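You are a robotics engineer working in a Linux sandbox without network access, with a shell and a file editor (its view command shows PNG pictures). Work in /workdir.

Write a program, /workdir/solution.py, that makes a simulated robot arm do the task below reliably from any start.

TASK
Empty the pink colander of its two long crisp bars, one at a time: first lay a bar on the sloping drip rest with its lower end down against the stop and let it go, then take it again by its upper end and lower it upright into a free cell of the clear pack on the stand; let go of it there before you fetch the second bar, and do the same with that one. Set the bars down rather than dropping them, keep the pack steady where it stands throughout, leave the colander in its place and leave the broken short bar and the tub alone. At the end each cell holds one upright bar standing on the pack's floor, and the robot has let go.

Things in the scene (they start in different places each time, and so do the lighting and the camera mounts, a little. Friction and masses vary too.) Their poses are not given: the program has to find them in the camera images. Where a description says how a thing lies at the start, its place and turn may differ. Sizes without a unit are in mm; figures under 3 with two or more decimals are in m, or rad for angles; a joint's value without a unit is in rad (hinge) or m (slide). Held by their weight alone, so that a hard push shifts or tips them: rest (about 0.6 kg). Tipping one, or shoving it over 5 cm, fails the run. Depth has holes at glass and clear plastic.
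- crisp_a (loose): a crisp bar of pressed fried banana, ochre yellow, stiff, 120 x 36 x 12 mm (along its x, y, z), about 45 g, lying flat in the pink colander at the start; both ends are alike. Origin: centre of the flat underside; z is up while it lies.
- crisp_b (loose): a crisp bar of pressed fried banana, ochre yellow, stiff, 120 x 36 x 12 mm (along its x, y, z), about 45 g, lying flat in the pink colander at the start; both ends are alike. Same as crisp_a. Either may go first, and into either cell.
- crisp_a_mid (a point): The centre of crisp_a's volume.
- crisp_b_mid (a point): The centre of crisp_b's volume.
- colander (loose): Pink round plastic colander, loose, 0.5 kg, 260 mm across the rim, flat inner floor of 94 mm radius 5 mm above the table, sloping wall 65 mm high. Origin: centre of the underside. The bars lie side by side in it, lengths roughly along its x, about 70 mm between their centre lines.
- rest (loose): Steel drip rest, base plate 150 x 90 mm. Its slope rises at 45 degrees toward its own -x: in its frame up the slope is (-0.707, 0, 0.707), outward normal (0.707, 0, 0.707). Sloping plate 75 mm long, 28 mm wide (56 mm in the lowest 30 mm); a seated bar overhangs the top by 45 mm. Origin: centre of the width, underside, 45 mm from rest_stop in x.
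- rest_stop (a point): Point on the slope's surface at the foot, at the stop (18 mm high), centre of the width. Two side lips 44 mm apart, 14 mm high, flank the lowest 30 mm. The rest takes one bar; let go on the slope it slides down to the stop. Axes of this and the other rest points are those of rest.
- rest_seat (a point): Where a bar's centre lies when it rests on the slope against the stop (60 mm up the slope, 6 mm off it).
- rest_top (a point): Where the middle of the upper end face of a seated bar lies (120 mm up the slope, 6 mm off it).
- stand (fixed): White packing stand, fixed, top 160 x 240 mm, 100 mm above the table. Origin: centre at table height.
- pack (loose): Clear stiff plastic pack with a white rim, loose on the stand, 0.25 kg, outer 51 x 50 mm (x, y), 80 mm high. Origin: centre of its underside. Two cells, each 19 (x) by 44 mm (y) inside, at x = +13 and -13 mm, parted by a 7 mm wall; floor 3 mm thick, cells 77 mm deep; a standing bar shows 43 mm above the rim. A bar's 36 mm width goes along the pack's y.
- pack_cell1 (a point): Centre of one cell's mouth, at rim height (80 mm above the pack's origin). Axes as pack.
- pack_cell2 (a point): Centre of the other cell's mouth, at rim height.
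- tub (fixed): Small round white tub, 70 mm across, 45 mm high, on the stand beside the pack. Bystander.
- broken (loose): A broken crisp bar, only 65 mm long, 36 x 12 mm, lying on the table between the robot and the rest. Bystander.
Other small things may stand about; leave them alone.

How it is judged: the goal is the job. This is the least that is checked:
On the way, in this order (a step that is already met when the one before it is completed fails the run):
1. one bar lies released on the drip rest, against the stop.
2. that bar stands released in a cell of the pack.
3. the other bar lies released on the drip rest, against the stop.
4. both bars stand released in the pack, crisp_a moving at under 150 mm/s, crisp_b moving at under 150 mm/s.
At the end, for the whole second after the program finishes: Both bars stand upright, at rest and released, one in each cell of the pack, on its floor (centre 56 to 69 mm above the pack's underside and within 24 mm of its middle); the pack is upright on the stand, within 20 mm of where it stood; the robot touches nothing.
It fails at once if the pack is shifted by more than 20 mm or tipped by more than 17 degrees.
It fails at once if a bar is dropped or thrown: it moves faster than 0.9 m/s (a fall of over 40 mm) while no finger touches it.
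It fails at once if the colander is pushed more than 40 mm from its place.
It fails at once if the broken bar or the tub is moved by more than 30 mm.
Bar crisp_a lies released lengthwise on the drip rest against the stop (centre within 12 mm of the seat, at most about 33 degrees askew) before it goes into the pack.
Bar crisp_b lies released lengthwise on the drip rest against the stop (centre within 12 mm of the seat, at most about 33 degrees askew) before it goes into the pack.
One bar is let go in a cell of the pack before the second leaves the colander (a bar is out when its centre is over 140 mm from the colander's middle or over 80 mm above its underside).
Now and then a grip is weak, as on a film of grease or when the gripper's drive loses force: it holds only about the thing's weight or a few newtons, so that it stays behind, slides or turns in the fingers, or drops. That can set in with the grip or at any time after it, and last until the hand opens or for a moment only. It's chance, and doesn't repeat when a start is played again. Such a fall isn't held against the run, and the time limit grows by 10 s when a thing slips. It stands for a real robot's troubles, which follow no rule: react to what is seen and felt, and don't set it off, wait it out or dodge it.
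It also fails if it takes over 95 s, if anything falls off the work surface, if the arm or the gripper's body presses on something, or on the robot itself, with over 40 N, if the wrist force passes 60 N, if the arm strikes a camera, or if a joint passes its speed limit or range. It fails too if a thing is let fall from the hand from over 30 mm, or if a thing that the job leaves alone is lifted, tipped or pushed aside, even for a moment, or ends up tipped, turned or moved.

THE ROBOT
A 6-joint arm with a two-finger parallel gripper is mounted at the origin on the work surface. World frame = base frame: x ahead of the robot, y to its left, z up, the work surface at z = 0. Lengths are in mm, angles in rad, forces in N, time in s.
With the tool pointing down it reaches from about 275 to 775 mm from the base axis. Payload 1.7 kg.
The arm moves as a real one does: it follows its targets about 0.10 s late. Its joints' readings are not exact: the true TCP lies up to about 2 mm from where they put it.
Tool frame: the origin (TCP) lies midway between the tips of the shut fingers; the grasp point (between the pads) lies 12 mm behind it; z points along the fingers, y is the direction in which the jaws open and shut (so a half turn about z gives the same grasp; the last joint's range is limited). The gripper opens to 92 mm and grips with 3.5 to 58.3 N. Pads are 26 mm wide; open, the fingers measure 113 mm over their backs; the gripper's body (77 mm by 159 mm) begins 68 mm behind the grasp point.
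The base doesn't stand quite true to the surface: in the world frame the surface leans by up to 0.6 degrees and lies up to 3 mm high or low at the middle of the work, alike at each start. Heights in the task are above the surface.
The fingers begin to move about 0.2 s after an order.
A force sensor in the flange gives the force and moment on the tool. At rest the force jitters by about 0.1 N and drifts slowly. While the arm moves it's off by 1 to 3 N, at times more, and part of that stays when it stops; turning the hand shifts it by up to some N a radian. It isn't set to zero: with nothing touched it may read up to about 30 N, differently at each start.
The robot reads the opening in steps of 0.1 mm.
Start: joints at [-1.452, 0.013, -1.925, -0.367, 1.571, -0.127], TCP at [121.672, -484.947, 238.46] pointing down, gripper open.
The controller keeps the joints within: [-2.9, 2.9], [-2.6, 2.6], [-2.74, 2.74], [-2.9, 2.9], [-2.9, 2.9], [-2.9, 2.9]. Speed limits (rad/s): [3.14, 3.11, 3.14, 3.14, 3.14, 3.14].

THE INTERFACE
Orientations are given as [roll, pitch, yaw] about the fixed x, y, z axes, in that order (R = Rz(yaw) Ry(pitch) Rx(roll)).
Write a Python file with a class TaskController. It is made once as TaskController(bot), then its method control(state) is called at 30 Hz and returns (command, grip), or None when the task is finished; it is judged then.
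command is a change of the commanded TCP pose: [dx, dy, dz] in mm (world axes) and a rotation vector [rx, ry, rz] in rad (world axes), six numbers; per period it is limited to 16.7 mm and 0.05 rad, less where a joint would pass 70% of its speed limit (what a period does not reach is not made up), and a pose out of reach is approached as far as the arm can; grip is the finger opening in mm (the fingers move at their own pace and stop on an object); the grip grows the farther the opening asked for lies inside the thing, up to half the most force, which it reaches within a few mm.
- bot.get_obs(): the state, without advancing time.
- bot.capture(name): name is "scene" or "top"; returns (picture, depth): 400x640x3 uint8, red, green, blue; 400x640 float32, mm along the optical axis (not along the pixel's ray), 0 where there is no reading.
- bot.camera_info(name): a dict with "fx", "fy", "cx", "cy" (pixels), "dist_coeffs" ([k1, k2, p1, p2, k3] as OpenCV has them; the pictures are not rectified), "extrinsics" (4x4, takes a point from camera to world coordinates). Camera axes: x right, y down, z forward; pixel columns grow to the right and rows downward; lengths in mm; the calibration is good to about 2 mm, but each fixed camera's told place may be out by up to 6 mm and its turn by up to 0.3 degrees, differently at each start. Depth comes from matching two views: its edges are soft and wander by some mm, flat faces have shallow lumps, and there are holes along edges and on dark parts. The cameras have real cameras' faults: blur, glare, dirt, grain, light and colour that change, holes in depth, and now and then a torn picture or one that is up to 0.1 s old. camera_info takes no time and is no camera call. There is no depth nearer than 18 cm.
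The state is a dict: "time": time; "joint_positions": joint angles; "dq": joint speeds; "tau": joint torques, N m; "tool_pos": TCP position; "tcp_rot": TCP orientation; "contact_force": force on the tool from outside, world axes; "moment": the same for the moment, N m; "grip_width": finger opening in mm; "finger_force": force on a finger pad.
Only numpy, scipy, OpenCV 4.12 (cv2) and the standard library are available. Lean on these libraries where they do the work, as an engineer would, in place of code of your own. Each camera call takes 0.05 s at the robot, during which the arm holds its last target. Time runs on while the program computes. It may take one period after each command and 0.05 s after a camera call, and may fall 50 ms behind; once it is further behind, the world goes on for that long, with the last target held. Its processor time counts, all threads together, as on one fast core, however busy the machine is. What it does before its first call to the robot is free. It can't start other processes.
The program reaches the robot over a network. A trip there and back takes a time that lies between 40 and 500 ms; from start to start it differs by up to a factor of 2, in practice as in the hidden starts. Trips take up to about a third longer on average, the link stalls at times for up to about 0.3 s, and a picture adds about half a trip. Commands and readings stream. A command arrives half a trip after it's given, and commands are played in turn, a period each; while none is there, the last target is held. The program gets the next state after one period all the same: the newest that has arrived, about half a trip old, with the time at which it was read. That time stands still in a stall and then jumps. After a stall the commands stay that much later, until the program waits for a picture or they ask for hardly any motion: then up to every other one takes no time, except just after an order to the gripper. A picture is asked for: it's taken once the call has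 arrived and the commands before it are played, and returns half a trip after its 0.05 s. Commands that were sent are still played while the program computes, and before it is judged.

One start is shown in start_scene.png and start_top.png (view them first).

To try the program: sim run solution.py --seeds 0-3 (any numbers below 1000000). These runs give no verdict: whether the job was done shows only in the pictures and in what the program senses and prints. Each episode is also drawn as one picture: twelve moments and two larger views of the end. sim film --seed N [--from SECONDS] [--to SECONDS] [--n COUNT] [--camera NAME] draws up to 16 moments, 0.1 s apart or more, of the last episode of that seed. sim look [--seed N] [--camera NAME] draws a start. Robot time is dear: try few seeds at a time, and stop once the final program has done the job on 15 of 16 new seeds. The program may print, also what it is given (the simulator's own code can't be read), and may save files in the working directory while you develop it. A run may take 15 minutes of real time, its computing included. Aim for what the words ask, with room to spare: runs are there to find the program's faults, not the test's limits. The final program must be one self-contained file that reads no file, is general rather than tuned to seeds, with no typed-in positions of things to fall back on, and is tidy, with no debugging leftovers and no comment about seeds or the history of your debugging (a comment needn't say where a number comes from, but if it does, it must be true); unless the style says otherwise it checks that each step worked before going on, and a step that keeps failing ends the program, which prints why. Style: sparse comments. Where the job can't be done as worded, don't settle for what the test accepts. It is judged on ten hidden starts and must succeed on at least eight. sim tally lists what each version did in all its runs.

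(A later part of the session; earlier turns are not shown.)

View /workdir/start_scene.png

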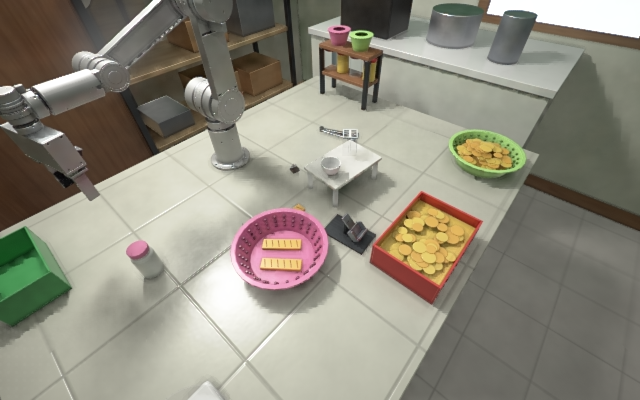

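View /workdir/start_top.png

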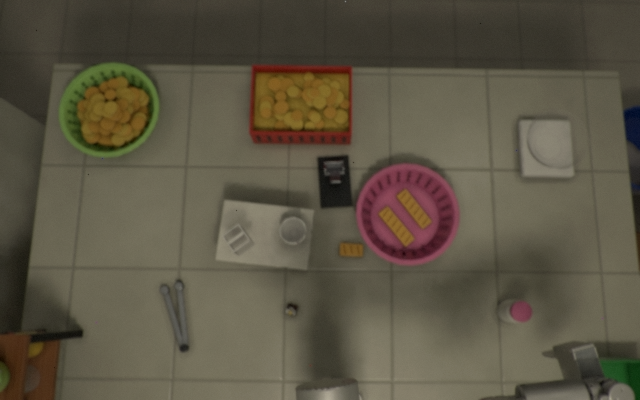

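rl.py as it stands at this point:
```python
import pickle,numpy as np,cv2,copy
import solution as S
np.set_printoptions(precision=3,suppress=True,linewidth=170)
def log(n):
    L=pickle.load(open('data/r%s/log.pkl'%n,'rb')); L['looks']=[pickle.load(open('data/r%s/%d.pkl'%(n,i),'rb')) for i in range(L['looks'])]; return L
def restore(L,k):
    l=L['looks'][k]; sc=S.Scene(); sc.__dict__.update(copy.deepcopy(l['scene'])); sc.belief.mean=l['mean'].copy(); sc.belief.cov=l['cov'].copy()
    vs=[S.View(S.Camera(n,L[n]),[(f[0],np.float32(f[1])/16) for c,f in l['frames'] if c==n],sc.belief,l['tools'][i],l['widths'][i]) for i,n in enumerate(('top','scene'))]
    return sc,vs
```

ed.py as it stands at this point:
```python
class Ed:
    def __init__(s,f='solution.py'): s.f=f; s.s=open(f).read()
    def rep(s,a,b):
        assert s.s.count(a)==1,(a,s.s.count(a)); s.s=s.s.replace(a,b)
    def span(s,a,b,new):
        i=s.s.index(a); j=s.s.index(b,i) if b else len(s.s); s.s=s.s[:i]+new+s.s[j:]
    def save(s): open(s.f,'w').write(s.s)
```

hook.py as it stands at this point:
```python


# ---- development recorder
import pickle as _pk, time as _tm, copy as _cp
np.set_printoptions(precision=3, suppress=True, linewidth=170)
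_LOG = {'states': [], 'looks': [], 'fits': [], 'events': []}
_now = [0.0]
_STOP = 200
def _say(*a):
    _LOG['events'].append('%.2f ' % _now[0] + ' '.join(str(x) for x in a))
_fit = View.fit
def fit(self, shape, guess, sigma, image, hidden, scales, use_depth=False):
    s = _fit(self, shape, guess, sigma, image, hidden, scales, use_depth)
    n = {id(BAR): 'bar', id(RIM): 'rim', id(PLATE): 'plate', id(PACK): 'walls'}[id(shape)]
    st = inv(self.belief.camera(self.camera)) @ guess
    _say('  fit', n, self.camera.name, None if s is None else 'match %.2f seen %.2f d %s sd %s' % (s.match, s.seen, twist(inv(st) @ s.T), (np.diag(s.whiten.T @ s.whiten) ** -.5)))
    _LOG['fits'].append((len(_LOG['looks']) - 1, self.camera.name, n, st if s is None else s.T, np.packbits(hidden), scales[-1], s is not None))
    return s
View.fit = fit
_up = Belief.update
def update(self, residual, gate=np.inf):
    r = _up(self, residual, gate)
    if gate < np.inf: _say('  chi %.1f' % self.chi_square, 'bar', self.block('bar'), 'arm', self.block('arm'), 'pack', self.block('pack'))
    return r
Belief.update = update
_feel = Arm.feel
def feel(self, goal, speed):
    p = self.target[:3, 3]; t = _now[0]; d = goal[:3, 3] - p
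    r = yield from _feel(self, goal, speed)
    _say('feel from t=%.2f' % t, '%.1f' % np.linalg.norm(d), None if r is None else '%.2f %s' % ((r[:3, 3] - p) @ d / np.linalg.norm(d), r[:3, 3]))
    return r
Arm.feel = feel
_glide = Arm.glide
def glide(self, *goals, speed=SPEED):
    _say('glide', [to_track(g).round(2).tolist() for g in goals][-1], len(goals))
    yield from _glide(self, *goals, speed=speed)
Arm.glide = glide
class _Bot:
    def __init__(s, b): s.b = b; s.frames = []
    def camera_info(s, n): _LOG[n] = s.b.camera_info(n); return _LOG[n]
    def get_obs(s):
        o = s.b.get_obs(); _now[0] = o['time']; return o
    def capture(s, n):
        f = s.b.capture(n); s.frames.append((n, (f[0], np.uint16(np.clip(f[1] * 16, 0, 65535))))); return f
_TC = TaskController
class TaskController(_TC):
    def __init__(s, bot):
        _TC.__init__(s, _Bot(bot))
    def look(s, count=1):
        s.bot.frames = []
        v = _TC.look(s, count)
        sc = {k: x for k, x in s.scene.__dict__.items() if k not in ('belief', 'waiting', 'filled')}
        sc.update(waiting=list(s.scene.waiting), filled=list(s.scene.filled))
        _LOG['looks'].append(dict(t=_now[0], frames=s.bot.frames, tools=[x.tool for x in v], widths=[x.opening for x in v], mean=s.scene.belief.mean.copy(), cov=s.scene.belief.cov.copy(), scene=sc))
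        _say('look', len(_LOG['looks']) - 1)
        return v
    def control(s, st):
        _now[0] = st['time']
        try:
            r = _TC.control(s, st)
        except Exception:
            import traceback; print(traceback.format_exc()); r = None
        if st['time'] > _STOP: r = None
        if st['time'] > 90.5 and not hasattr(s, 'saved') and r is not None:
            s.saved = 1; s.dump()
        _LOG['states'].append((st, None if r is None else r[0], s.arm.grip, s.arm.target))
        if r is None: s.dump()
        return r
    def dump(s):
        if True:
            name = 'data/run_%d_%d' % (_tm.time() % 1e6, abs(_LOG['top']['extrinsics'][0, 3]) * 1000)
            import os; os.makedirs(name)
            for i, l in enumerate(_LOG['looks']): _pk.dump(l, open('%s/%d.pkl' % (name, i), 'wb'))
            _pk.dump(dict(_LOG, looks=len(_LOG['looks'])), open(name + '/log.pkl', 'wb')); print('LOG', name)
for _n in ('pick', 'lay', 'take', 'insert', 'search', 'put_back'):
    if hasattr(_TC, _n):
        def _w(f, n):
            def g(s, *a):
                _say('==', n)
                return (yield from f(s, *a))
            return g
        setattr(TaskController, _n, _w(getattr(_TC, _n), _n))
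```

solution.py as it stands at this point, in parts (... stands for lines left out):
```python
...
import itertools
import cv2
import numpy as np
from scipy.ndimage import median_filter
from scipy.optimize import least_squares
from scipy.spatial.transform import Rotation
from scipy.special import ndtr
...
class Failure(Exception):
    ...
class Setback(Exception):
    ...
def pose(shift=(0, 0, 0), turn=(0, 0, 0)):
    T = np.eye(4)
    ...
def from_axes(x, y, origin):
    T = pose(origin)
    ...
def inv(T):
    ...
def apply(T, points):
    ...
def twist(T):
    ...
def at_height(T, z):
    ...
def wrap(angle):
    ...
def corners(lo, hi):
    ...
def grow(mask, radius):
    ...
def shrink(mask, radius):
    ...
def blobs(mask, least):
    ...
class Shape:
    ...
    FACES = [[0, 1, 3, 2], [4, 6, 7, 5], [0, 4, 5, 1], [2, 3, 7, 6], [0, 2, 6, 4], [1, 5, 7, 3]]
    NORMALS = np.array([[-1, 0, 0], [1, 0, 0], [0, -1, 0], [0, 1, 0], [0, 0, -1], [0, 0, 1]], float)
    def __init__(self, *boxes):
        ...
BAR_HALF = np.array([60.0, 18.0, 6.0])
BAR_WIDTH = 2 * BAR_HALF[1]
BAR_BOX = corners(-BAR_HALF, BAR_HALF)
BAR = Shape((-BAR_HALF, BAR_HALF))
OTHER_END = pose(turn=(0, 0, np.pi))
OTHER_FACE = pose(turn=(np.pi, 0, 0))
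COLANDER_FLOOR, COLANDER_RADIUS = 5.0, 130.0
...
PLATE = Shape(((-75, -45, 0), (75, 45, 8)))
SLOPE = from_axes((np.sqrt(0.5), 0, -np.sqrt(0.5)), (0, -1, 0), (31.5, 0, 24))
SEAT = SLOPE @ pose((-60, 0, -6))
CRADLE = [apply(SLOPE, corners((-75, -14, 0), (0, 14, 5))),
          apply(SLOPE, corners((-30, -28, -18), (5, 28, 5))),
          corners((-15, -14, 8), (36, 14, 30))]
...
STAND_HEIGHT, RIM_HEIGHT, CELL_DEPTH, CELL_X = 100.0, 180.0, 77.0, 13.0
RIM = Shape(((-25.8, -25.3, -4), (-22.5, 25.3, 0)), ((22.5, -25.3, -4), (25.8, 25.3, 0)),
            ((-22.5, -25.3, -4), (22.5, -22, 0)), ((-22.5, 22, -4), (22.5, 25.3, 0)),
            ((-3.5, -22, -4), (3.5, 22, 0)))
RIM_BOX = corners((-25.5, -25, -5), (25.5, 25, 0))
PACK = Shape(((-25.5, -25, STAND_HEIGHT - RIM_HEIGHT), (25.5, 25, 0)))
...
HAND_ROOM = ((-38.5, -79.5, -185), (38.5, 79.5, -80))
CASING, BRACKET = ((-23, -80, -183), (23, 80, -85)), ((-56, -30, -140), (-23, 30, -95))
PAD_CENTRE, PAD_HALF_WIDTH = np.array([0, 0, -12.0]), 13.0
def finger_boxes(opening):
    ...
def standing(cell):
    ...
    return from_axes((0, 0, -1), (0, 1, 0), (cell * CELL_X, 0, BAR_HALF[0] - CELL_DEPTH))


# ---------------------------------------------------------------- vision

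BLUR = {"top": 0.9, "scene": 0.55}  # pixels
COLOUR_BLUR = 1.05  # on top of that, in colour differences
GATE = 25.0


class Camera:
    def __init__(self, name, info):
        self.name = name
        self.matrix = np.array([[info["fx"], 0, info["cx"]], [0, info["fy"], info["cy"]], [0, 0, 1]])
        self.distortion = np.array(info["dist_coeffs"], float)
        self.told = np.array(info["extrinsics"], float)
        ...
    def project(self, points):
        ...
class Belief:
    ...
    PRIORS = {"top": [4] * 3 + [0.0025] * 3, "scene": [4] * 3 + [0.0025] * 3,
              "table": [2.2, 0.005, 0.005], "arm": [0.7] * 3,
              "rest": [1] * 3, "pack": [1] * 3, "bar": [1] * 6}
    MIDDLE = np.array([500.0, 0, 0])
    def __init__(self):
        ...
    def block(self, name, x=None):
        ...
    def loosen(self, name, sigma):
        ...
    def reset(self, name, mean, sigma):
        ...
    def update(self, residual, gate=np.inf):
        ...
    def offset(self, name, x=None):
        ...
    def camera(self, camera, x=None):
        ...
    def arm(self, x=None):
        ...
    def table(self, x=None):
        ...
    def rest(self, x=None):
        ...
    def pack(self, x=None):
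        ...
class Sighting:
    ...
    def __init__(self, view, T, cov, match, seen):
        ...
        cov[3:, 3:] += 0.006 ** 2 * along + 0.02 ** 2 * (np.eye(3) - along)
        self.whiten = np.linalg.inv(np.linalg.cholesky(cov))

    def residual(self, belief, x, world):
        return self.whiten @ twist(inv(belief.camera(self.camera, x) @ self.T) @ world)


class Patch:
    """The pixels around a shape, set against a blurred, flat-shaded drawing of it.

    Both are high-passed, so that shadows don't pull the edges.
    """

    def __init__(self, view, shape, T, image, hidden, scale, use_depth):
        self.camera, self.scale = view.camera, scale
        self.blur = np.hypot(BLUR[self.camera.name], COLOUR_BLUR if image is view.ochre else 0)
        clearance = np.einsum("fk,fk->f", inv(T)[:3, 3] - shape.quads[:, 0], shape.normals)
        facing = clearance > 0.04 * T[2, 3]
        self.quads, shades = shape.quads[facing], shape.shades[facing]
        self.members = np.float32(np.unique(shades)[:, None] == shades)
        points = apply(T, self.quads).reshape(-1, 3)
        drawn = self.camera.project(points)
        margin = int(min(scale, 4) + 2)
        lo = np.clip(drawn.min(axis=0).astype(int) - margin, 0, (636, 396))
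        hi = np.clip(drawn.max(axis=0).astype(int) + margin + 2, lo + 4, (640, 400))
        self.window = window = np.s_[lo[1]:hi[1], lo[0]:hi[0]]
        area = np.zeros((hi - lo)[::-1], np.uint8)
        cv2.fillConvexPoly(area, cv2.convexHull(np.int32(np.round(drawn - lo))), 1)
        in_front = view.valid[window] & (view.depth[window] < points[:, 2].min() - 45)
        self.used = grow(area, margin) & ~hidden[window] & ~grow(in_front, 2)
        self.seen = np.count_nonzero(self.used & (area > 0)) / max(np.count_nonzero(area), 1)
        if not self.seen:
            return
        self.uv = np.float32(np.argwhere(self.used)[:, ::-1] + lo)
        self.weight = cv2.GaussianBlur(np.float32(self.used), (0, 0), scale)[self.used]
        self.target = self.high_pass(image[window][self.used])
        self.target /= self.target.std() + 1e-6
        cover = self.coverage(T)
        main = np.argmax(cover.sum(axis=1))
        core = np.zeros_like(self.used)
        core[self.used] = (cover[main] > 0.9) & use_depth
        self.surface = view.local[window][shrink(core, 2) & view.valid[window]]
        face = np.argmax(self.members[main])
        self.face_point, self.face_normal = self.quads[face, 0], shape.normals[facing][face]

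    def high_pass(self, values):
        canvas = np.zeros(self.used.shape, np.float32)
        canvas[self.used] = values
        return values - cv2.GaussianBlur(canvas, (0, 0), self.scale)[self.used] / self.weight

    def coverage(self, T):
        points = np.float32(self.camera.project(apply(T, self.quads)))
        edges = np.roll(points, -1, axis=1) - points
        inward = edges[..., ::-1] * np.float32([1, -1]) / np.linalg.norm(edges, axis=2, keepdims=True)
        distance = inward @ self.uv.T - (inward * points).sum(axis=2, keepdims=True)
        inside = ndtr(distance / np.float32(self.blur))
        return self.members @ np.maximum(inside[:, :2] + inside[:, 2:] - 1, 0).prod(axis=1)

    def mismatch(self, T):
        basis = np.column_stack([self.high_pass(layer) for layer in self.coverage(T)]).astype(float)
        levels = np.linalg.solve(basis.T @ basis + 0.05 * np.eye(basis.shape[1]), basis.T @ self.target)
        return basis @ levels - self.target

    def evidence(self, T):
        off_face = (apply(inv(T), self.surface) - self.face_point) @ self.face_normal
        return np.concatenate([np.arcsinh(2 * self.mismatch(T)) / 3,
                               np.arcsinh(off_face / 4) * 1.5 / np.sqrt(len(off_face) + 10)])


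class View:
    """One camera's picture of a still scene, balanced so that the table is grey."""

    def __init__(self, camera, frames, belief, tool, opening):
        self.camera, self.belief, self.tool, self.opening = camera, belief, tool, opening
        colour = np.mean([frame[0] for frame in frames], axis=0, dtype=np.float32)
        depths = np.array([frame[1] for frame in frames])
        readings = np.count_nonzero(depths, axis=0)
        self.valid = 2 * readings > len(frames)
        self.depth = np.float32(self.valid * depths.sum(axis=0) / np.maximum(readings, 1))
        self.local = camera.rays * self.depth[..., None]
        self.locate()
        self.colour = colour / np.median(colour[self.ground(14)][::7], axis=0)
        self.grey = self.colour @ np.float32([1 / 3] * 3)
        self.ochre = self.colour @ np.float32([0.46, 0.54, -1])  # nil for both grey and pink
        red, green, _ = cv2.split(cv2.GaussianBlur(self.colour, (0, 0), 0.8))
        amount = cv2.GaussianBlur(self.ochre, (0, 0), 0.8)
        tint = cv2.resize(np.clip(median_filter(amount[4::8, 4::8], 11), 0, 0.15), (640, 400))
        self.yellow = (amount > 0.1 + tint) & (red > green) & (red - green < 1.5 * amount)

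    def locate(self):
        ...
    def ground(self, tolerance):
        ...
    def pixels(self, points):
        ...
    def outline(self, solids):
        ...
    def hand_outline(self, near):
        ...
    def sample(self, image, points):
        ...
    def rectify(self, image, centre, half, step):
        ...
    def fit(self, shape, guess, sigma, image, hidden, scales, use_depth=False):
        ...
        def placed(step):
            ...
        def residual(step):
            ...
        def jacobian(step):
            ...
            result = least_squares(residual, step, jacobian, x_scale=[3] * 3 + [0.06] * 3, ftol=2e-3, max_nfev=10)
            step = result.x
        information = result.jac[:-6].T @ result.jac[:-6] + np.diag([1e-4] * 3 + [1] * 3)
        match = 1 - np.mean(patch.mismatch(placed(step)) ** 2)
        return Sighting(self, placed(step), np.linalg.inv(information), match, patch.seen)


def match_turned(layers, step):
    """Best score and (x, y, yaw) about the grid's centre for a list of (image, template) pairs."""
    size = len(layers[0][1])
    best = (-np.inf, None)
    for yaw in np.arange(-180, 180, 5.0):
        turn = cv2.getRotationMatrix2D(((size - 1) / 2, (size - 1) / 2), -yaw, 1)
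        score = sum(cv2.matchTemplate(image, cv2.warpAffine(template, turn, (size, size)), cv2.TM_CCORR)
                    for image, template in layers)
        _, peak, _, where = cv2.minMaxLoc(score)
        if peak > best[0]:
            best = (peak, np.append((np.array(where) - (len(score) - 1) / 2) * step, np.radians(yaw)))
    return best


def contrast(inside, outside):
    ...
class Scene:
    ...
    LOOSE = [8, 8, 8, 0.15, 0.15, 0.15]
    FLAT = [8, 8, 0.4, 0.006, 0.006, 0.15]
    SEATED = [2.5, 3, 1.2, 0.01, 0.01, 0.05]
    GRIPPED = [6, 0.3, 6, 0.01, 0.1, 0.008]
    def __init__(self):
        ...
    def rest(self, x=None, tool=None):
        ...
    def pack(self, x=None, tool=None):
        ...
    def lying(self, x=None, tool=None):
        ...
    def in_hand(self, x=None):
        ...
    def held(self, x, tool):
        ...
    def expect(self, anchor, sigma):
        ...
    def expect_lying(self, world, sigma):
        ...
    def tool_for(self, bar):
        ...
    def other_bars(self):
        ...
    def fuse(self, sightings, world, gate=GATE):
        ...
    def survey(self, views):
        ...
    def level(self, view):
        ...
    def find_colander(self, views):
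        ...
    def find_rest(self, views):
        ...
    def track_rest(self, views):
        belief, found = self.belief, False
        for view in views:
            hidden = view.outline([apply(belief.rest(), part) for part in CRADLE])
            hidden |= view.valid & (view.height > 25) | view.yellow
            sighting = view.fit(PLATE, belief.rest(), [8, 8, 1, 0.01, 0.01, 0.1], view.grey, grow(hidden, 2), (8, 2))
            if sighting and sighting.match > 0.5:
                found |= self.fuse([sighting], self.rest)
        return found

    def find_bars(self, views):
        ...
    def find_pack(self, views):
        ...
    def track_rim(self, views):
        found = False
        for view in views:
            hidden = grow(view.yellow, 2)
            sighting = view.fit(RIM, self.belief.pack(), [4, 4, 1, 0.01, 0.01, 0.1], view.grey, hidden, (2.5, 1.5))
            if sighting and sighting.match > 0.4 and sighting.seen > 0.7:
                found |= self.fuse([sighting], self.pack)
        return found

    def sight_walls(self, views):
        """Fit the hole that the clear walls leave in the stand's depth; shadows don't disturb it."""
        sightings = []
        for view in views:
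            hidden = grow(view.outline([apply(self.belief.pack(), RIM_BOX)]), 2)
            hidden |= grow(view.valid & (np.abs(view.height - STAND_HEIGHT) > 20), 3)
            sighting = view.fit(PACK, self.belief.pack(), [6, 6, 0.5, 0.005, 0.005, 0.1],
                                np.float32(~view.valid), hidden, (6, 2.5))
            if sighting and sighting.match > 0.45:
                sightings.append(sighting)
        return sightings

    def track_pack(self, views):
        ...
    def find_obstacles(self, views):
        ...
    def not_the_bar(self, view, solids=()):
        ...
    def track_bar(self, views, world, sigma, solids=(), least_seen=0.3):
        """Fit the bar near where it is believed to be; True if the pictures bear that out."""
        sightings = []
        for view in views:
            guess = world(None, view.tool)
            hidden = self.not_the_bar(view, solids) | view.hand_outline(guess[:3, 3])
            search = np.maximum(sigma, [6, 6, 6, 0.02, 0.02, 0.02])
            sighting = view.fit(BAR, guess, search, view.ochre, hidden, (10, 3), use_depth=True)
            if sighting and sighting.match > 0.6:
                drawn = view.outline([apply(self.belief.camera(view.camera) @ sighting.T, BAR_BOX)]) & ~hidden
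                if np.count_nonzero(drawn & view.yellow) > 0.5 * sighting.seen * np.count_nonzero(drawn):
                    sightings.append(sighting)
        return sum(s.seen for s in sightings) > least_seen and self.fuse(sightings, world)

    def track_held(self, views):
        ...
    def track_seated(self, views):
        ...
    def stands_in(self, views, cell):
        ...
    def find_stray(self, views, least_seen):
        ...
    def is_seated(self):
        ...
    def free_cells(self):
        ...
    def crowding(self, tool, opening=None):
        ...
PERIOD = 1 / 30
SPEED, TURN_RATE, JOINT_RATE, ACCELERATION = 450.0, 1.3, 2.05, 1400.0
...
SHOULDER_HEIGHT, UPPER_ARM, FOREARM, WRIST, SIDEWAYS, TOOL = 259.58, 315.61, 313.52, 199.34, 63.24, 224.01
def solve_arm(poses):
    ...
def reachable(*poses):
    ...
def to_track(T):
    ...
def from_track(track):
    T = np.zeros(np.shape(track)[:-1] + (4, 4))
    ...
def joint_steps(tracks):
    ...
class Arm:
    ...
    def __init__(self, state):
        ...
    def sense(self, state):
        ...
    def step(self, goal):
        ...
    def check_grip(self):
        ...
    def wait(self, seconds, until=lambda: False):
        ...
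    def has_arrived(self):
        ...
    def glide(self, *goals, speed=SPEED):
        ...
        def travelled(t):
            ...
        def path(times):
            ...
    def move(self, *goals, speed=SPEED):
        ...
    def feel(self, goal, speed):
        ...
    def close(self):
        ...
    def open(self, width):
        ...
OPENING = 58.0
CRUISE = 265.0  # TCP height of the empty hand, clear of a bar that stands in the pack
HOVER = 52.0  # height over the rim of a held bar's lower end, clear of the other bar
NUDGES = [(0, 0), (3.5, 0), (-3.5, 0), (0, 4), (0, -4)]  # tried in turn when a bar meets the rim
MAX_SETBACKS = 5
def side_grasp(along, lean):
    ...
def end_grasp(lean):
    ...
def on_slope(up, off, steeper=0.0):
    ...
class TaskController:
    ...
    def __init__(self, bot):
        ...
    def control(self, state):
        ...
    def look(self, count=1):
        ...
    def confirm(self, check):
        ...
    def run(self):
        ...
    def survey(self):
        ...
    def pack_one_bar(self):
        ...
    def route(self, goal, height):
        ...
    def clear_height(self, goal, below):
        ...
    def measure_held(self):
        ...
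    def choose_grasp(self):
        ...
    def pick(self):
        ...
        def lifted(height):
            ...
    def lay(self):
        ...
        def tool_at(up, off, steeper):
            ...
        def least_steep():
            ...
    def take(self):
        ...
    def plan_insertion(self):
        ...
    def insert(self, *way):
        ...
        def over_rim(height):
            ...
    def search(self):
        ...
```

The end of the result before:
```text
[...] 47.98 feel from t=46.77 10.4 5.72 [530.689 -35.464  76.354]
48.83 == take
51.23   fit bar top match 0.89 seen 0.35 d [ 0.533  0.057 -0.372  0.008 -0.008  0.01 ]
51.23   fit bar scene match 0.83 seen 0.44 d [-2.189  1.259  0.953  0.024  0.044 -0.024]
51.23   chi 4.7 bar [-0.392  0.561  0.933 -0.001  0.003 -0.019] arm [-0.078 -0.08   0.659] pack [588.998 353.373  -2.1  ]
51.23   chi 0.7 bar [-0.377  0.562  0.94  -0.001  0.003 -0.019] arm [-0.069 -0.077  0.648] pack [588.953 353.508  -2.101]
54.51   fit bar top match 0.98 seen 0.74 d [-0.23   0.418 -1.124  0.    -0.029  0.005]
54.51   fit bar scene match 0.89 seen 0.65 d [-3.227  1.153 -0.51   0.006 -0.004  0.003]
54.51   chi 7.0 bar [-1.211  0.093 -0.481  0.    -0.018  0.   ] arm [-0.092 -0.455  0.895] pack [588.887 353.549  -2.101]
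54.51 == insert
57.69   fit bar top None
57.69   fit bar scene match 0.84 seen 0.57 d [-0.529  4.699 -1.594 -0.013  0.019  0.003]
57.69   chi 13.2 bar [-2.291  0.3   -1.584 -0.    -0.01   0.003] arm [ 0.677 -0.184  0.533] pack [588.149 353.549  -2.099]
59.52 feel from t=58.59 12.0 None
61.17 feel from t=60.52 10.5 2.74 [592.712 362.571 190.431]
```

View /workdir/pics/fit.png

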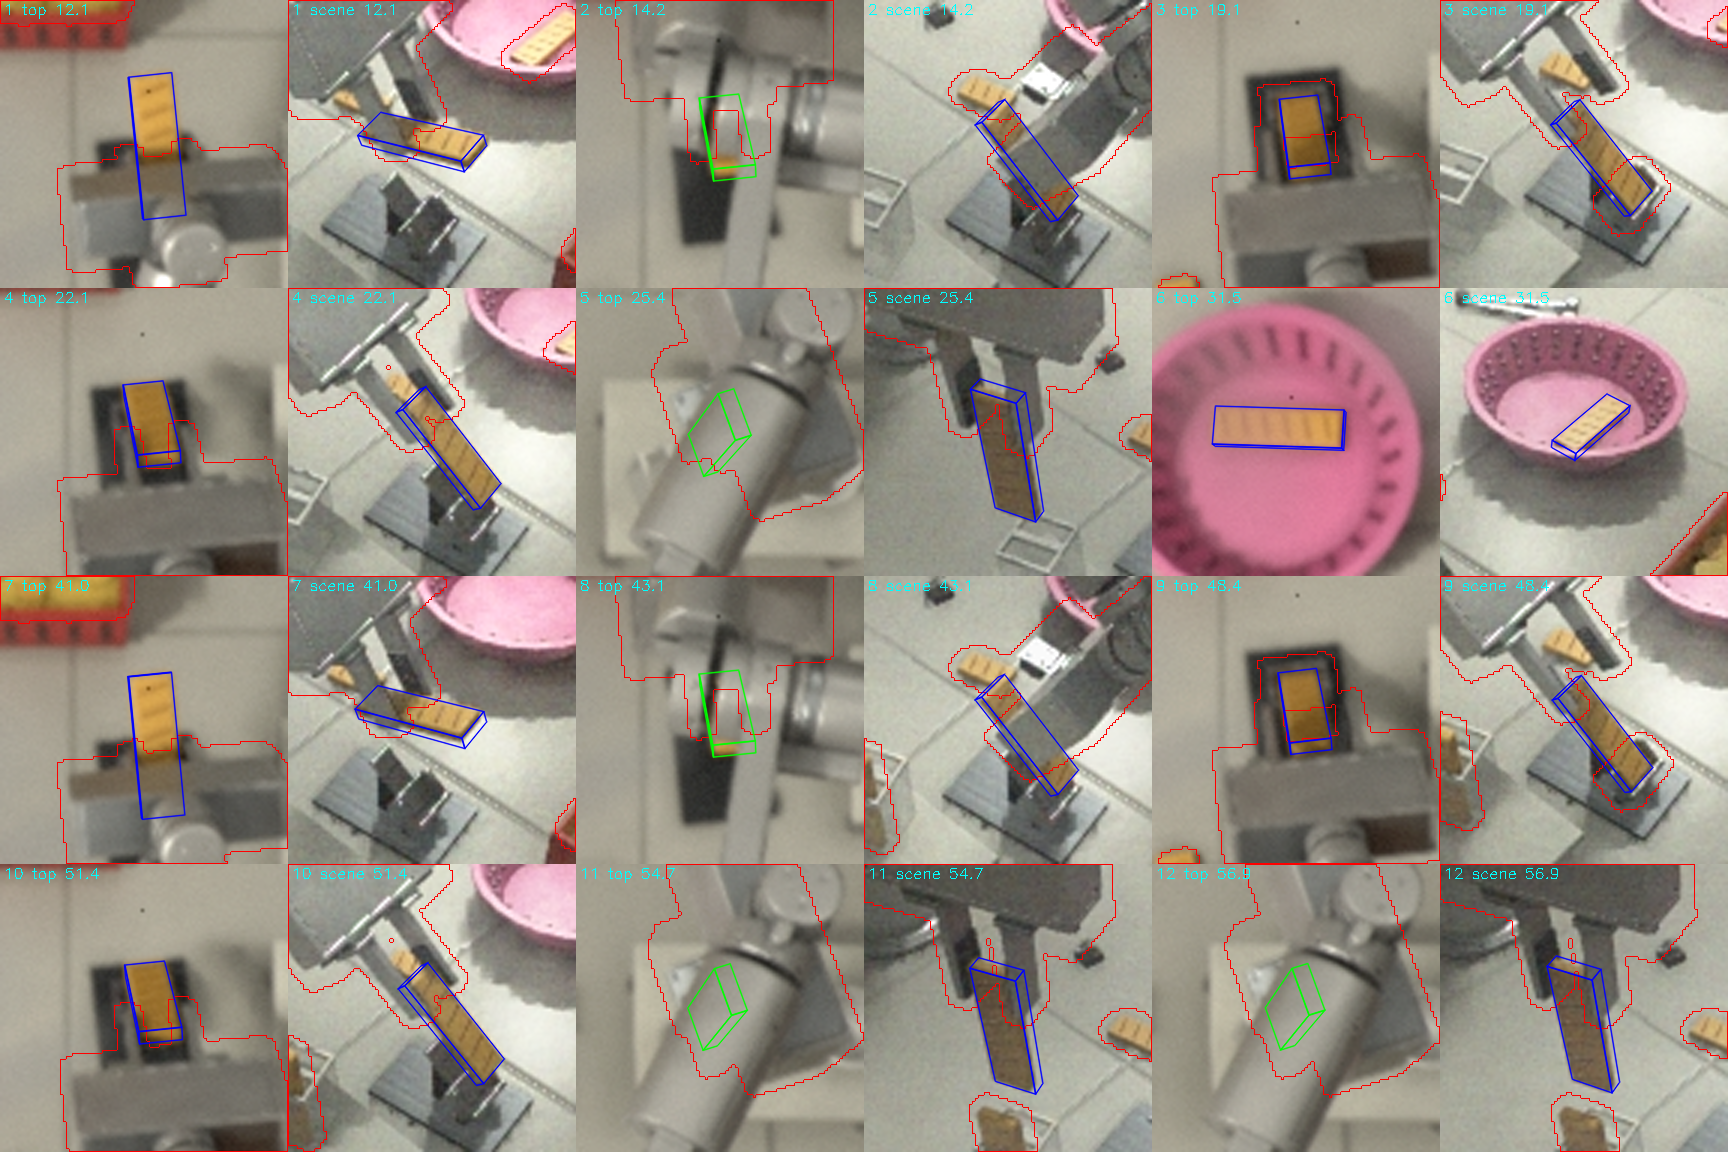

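```bash
cd /workdir; cat > ev.py <<'E'
from rl import *
from scipy.optimize import least_squares
def collect(n):
    L=log(n); stage={}; g=0; cur=None
    for e in L['events']:
        w=e.split()
        if w[1]=='==':
            cur=w[2]
            if cur in('pick','take'): g+=1; nl=0
        if w[1]=='look' and cur:
            nl+=1; k=int(w[2]); held=L['looks'][k]['widths'][0]<40
            if held: stage[k]=(g,cur)
    items=[]; last={}
    for k,cn,nm,T,hid,scale,ok in L['fits']:
        if nm=='bar' and ok and k in stage: last[k,cn]=(T,hid)
    cache={}
    for (k,cn),(T,hid) in last.items():
        if k not in cache: cache[k]=restore(L,k)
        sc,vs=cache[k]; items.append((stage[k],k,sc,vs[cn=='scene'],np.unpackbits(hid).reshape(400,640)>0))
    sc,vs=restore(L,1); sc0,v0=restore(L,0)
    return items,sc
def evaluate(data,fit,verbose=False):
    R=[];tags=[]
    for n,(items,sc1) in data.items():
        ss=[]
        for (g,st),k,sc,v,h in items:
            s=fit(v,sc.held(None,v.tool),h)
            if s and s.seen>0.3: ss.append((g,st,k,sc,s))
        G=sorted({x[0] for x in ss}); B=sc1.belief; root=np.linalg.cholesky(B.cov); N=len(B.mean)
        anchor={g:[x[3].in_hand() for x in ss if x[0]==g][0] for g in G}
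        def res(p,raw=False):
            x=B.mean+root@p[:N]; out=[]
            for g,st,k,sc,s in ss:
                a=p[N+3*G.index(g):][:3]; A=anchor[g].copy(); A[1,3]=0
                T=S.inv(B.camera(s.camera,x))@B.arm(x)@s.tool@A@S.pose((a[0],0,a[1]),(0,a[2]/100,0))
                pts=np.array([[60,0,0],[10,0,0.]]); u,w=S.apply(T,pts),S.apply(s.T,pts)
                out.append(((u[:,:2]/u[:,2:]-w[:,:2]/w[:,2:])*u[:,2:]).ravel())
            return np.array(out) if raw else np.r_[p[:N],p[N:]/4,np.ravel(out)/1.0]
        r=res(least_squares(res,np.zeros(N+3*len(G))).x,True); R+=list(r); tags+=[(x[4].camera.name,x[1]) for x in ss]
        if verbose:
            for x,q in zip(ss,r): print(n,x[2],x[1],x[4].camera.name,q.round(1),round(x[4].match,2))
    R=np.array(R); return 'all %.3f '%np.sqrt((R**2).mean())+' '.join('%s/%s %.2f'%(*t,np.sqrt((R[[a==t for a in tags]]**2).mean())) for t in sorted(set(tags)))
E
python3 - <<'E'
from ed import Ed
e=Ed()
e.span("class Patch:","class View:",'''class Patch:
    """The pixels around a shape, set against a blurred, flat-shaded drawing of it.

    Both are high-passed, so that shadows don't pull the edges.
    """

    def __init__(self, view, shape, T, channel, hidden, scale):
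        self.camera, self.scale = view.camera, scale
        self.blur = np.float32(np.hypot(BLUR[self.camera.name], COLOUR_BLUR if channel == "ochre" else 0))
        self.evenness = EVEN if channel == "ochre" else 0.0
        clearance = np.einsum("fk,fk->f", inv(T)[:3, 3] - shape.quads[:, 0], shape.normals)
        facing = clearance > 0.04 * T[2, 3]
        self.quads, self.normals, shades = shape.quads[facing], shape.normals[facing], shape.shades[facing]
        self.members = np.float32(np.unique(shades)[:, None] == shades)
        points = apply(T, self.quads).reshape(-1, 3)
        drawn = self.camera.project(points)
        margin = int(min(scale, 4) + 2)
        lo = np.clip(drawn.min(axis=0).astype(int) - margin, 0, (636, 396))
        hi = np.clip(drawn.max(axis=0).astype(int) + margin + 2, lo + 4, (640, 400))
        self.window = window = np.s_[lo[1]:hi[1], lo[0]:hi[0]]
        area = np.zeros((hi - lo)[::-1], np.uint8)
        cv2.fillConvexPoly(area, cv2.convexHull(np.int32(np.round(drawn - lo))), 1)
        in_front = view.valid[window] & (view.depth[window] < points[:, 2].min() - 45)
        self.used = grow(area, margin) & ~hidden[window] & ~grow(in_front, 2)
        self.seen = np.count_nonzero(self.used & (area > 0)) / max(np.count_nonzero(area), 1)
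        if self.seen:
            self.uv = np.float32(np.argwhere(self.used)[:, ::-1] + lo)
            self.weight = cv2.GaussianBlur(np.float32(self.used), (0, 0), scale)[self.used]
            self.target = self.high_pass(view.channels[channel][window][self.used])
            self.target /= self.target.std() + 1e-6

    def high_pass(self, values):
        canvas = np.zeros(self.used.shape, np.float32)
        canvas[self.used] = values
        return values - cv2.GaussianBlur(canvas, (0, 0), self.scale)[self.used] / self.weight

    def coverage(self, T):
        points = np.float32(self.camera.project(apply(T, self.quads)))
        edges = np.roll(points, -1, axis=1) - points
        inward = edges[..., ::-1] * np.float32([1, -1]) / np.linalg.norm(edges, axis=2, keepdims=True)
        inside = ndtr((inward @ self.uv.T - (inward * points).sum(axis=2, keepdims=True)) / self.blur)
        return self.members @ np.maximum(inside[:, :2] + inside[:, 2:] - 1, 0).prod(axis=1)

    def mismatch(self, T):
        """The drawing, in its best shades, less the picture; then how uneven those shades are."""
        basis = np.column_stack([self.high_pass(layer) for layer in self.coverage(T)]).astype(float)
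        count = basis.shape[1]
        basis = np.vstack([basis, self.evenness * (np.eye(count) - 1 / count)])
        target = np.append(self.target, np.zeros(count))
        return basis @ np.linalg.solve(basis.T @ basis + 0.05 * np.eye(count), basis.T @ target) - target

    def main_face(self, view, T):
        """The depth points well inside the largest face, with a corner of that face and its normal."""
        cover = self.coverage(T)
        main = np.argmax(cover.sum(axis=1))
        core = np.zeros_like(self.used)
        core[self.used] = cover[main] > 0.9
        face = np.argmax(self.members[main])
        return view.local[self.window][shrink(core, 2) & view.valid[self.window]], self.quads[face, 0], self.normals[face]


''')
e.rep("GATE = 25.0\n","GATE = 25.0\nEVEN, LUMA, LSCALE, DEPTH = 0.0, 0.0, 2, 1.5\n")
e.rep("""        self.grey = self.colour @ np.float32([1 / 3] * 3)
        self.ochre = self.colour @ np.float32([0.46, 0.54, -1])  # nil for both grey and pink
""","""        self.grey = self.colour @ np.float32([0.3, 0.59, 0.11])
        ochre = self.colour @ np.float32([0.46, 0.54, -1])  # nil for both grey and pink
        self.channels = {"grey": self.grey, "ochre": ochre, "holes": np.float32(~self.valid)}
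""")
e.rep("GaussianBlur(self.ochre,","GaussianBlur(ochre,")
e.span("    def fit(self, shape","def match_turned",'''    def fit(self, shape, guess, sigma, hidden, *passes):
        """Refine a shape's pose in passes of (channel, scale, weight) terms; None if too little shows."""
        start = inv(self.belief.camera(self.camera)) @ guess
        step, sigma = np.zeros(6), np.asarray(sigma, float)

        def placed(step):
            return start @ pose(step[:3], step[3:])

        def residual(step):
            T = placed(step)
            terms = [weight / 3 * np.arcsinh(2 * patch.mismatch(T)) for patch, weight in patches]
            if shape is BAR:
                off_face = (apply(inv(T), surface) - corner) @ normal
                terms.append(np.arcsinh(off_face / 4) * DEPTH / np.sqrt(len(off_face) + 10))
            return np.concatenate(terms + [step / sigma])

        def jacobian(step):
            base = residual(step)
            return np.column_stack([(residual(step + nudge) - base) / nudge.sum()
                                    for nudge in np.diag([0.1] * 3 + [0.002] * 3)])

        for terms in passes:
            patches = [(Patch(self, shape, placed(step), channel, hidden, scale), weight)
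                       for channel, scale, weight in terms]
            lead = patches[0][0]
            if lead.seen < 0.12:
                return None
            surface, corner, normal = lead.main_face(self, placed(step))
            result = least_squares(residual, step, jacobian, x_scale=[3] * 3 + [0.06] * 3, ftol=2e-3, max_nfev=10)
            step = result.x
        information = result.jac[:-6].T @ result.jac[:-6] + np.diag([1e-4] * 3 + [1] * 3)
        match = 1 - np.mean(lead.mismatch(placed(step)) ** 2)
        return Sighting(self, placed(step), np.linalg.inv(information), match, lead.seen)


''')
e.rep("view.grey, grow(hidden, 2), (8, 2))",'grow(hidden, 2),\n                                [("grey", 8, 1)], [("grey", 2, 1)])')
e.rep("view.grey, hidden, (2.5, 1.5))",'hidden,\n                                [("grey", 2.5, 1)], [("grey", 1.5, 1)])')
e.rep("""0.1],
                                np.float32(~view.valid), hidden, (6, 2.5))""","""0.1], hidden,
                                [("holes", 6, 1)], [("holes", 2.5, 1)])""")
e.rep("view.ochre, hidden, (10, 3), use_depth=True)",'hidden, [("ochre", 10, 1)], [("ochre", 3, 1), ("grey", LSCALE, LUMA)])')
e.save()
h=Ed('hook.py'); h.rep("def fit(self, shape, guess, sigma, image, hidden, scales, use_depth=False):","def fit(self, shape, guess, sigma, hidden, *passes):"); h.rep("_fit(self, shape, guess, sigma, image, hidden, scales, use_depth)","_fit(self, shape, guess, sigma, hidden, *passes)"); h.rep("scales[-1]","0"); h.save()
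E
cat > t7.py <<'E'
from ev import *
from multiprocessing import Pool
data={n:collect(n) for n in(0,4,5,6)}
def run(c):
    S.EVEN,l,ls,S.DEPTH,S.COLOUR_BLUR,os_=c
    return c,evaluate(data,lambda v,T,h:v.fit(S.BAR,T,[6,6,6,.02,.1,.02],h,[("ochre",10,1)],[("ochre",os_,1),("grey",ls,l)]))
C=[(0,0,2,1.5,1.05,3),(0,0,2,1.5,0,3),(1,0,2,1.5,1.05,3),(3,0,2,1.5,1.05,3),(10,0,2,1.5,1.05,3),(0,.6,2,1.5,1.05,3),(0,1,2,1.5,1.05,3),(1,1,2,1.5,1.05,3),(3,1,2,1.5,1.05,3),(3,.6,2,1.5,1.05,3),(1,1,1.3,1.5,1.05,3),(1,1,3,1.5,1.05,3),(1,1,2,.7,1.05,3),(1,1,2,1.5,1.05,5),(1,1.6,2,1.5,1.05,3),(3,0,2,1.5,1.05,6)]
for r in Pool(4).map(run,C): print(*r)
E
OMP_NUM_THREADS=1 python3 t7.py
```

```text
(0, 0, 2, 1.5, 1.05, 3) all 0.987 scene/insert 1.17 scene/lay 1.01 scene/pick 0.24 scene/take 1.16 top/lay 0.91 top/take 0.73
(0, 0, 2, 1.5, 0, 3) all 0.810 scene/insert 0.94 scene/lay 0.76 scene/pick 0.35 scene/take 0.98 top/lay 0.77 top/take 0.68
(1, 0, 2, 1.5, 1.05, 3) all 0.949 scene/insert 1.19 scene/lay 0.96 scene/pick 0.23 scene/take 1.08 top/lay 0.82 top/take 0.73
(3, 0, 2, 1.5, 1.05, 3) all 0.823 scene/insert 1.05 scene/lay 0.79 scene/pick 0.24 scene/take 0.92 top/lay 0.72 top/take 0.69
(10, 0, 2, 1.5, 1.05, 3) all 0.610 scene/insert 0.63 scene/lay 0.62 scene/pick 0.51 scene/take 0.51 top/lay 0.63 top/take 0.67
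(0, 0.6, 2, 1.5, 1.05, 3) all 0.964 scene/insert 1.08 scene/lay 1.03 scene/pick 0.22 scene/take 1.12 top/lay 0.89 top/take 0.72
(0, 1, 2, 1.5, 1.05, 3) all 0.973 scene/insert 1.05 scene/lay 1.07 scene/pick 0.37 scene/take 1.12 top/lay 0.90 top/take 0.75
(1, 1, 2, 1.5, 1.05, 3) all 0.927 scene/insert 1.11 scene/lay 0.99 scene/pick 0.37 scene/take 1.02 top/lay 0.81 top/take 0.72
(3, 1, 2, 1.5, 1.05, 3) all 0.727 scene/insert 0.92 scene/lay 0.62 scene/pick 0.37 scene/take 0.82 top/lay 0.67 top/take 0.69
(3, 0.6, 2, 1.5, 1.05, 3) all 0.735 scene/insert 0.94 scene/lay 0.64 scene/pick 0.30 scene/take 0.86 top/lay 0.63 top/take 0.67
(1, 1, 1.3, 1.5, 1.05, 3) all 0.939 scene/insert 1.15 scene/lay 0.98 scene/pick 0.49 scene/take 1.04 top/lay 0.81 top/take 0.72
(1, 1, 3, 1.5, 1.05, 3) all 0.929 scene/insert 1.08 scene/lay 1.00 scene/pick 0.31 scene/take 1.02 top/lay 0.83 top/take 0.72
(1, 1, 2, 0.7, 1.05, 3) all 0.929 scene/insert 1.11 scene/lay 0.99 scene/pick 0.40 scene/take 1.02 top/lay 0.82 top/take 0.71
(1, 1, 2, 1.5, 1.05, 5) all 0.860 scene/insert 1.06 scene/lay 0.85 scene/pick 0.40 scene/take 0.93 top/lay 0.81 top/take 0.68
(1, 1.6, 2, 1.5, 1.05, 3) all 0.874 scene/insert 1.00 scene/lay 0.90 scene/pick 0.36 scene/take 0.89 top/lay 0.87 top/take 0.76
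(3, 0, 2, 1.5, 1.05, 6) all 0.833 scene/insert 1.10 scene/lay 0.75 scene/pick 0.33 scene/take 0.96 top/lay 0.74 top/take 0.65
```

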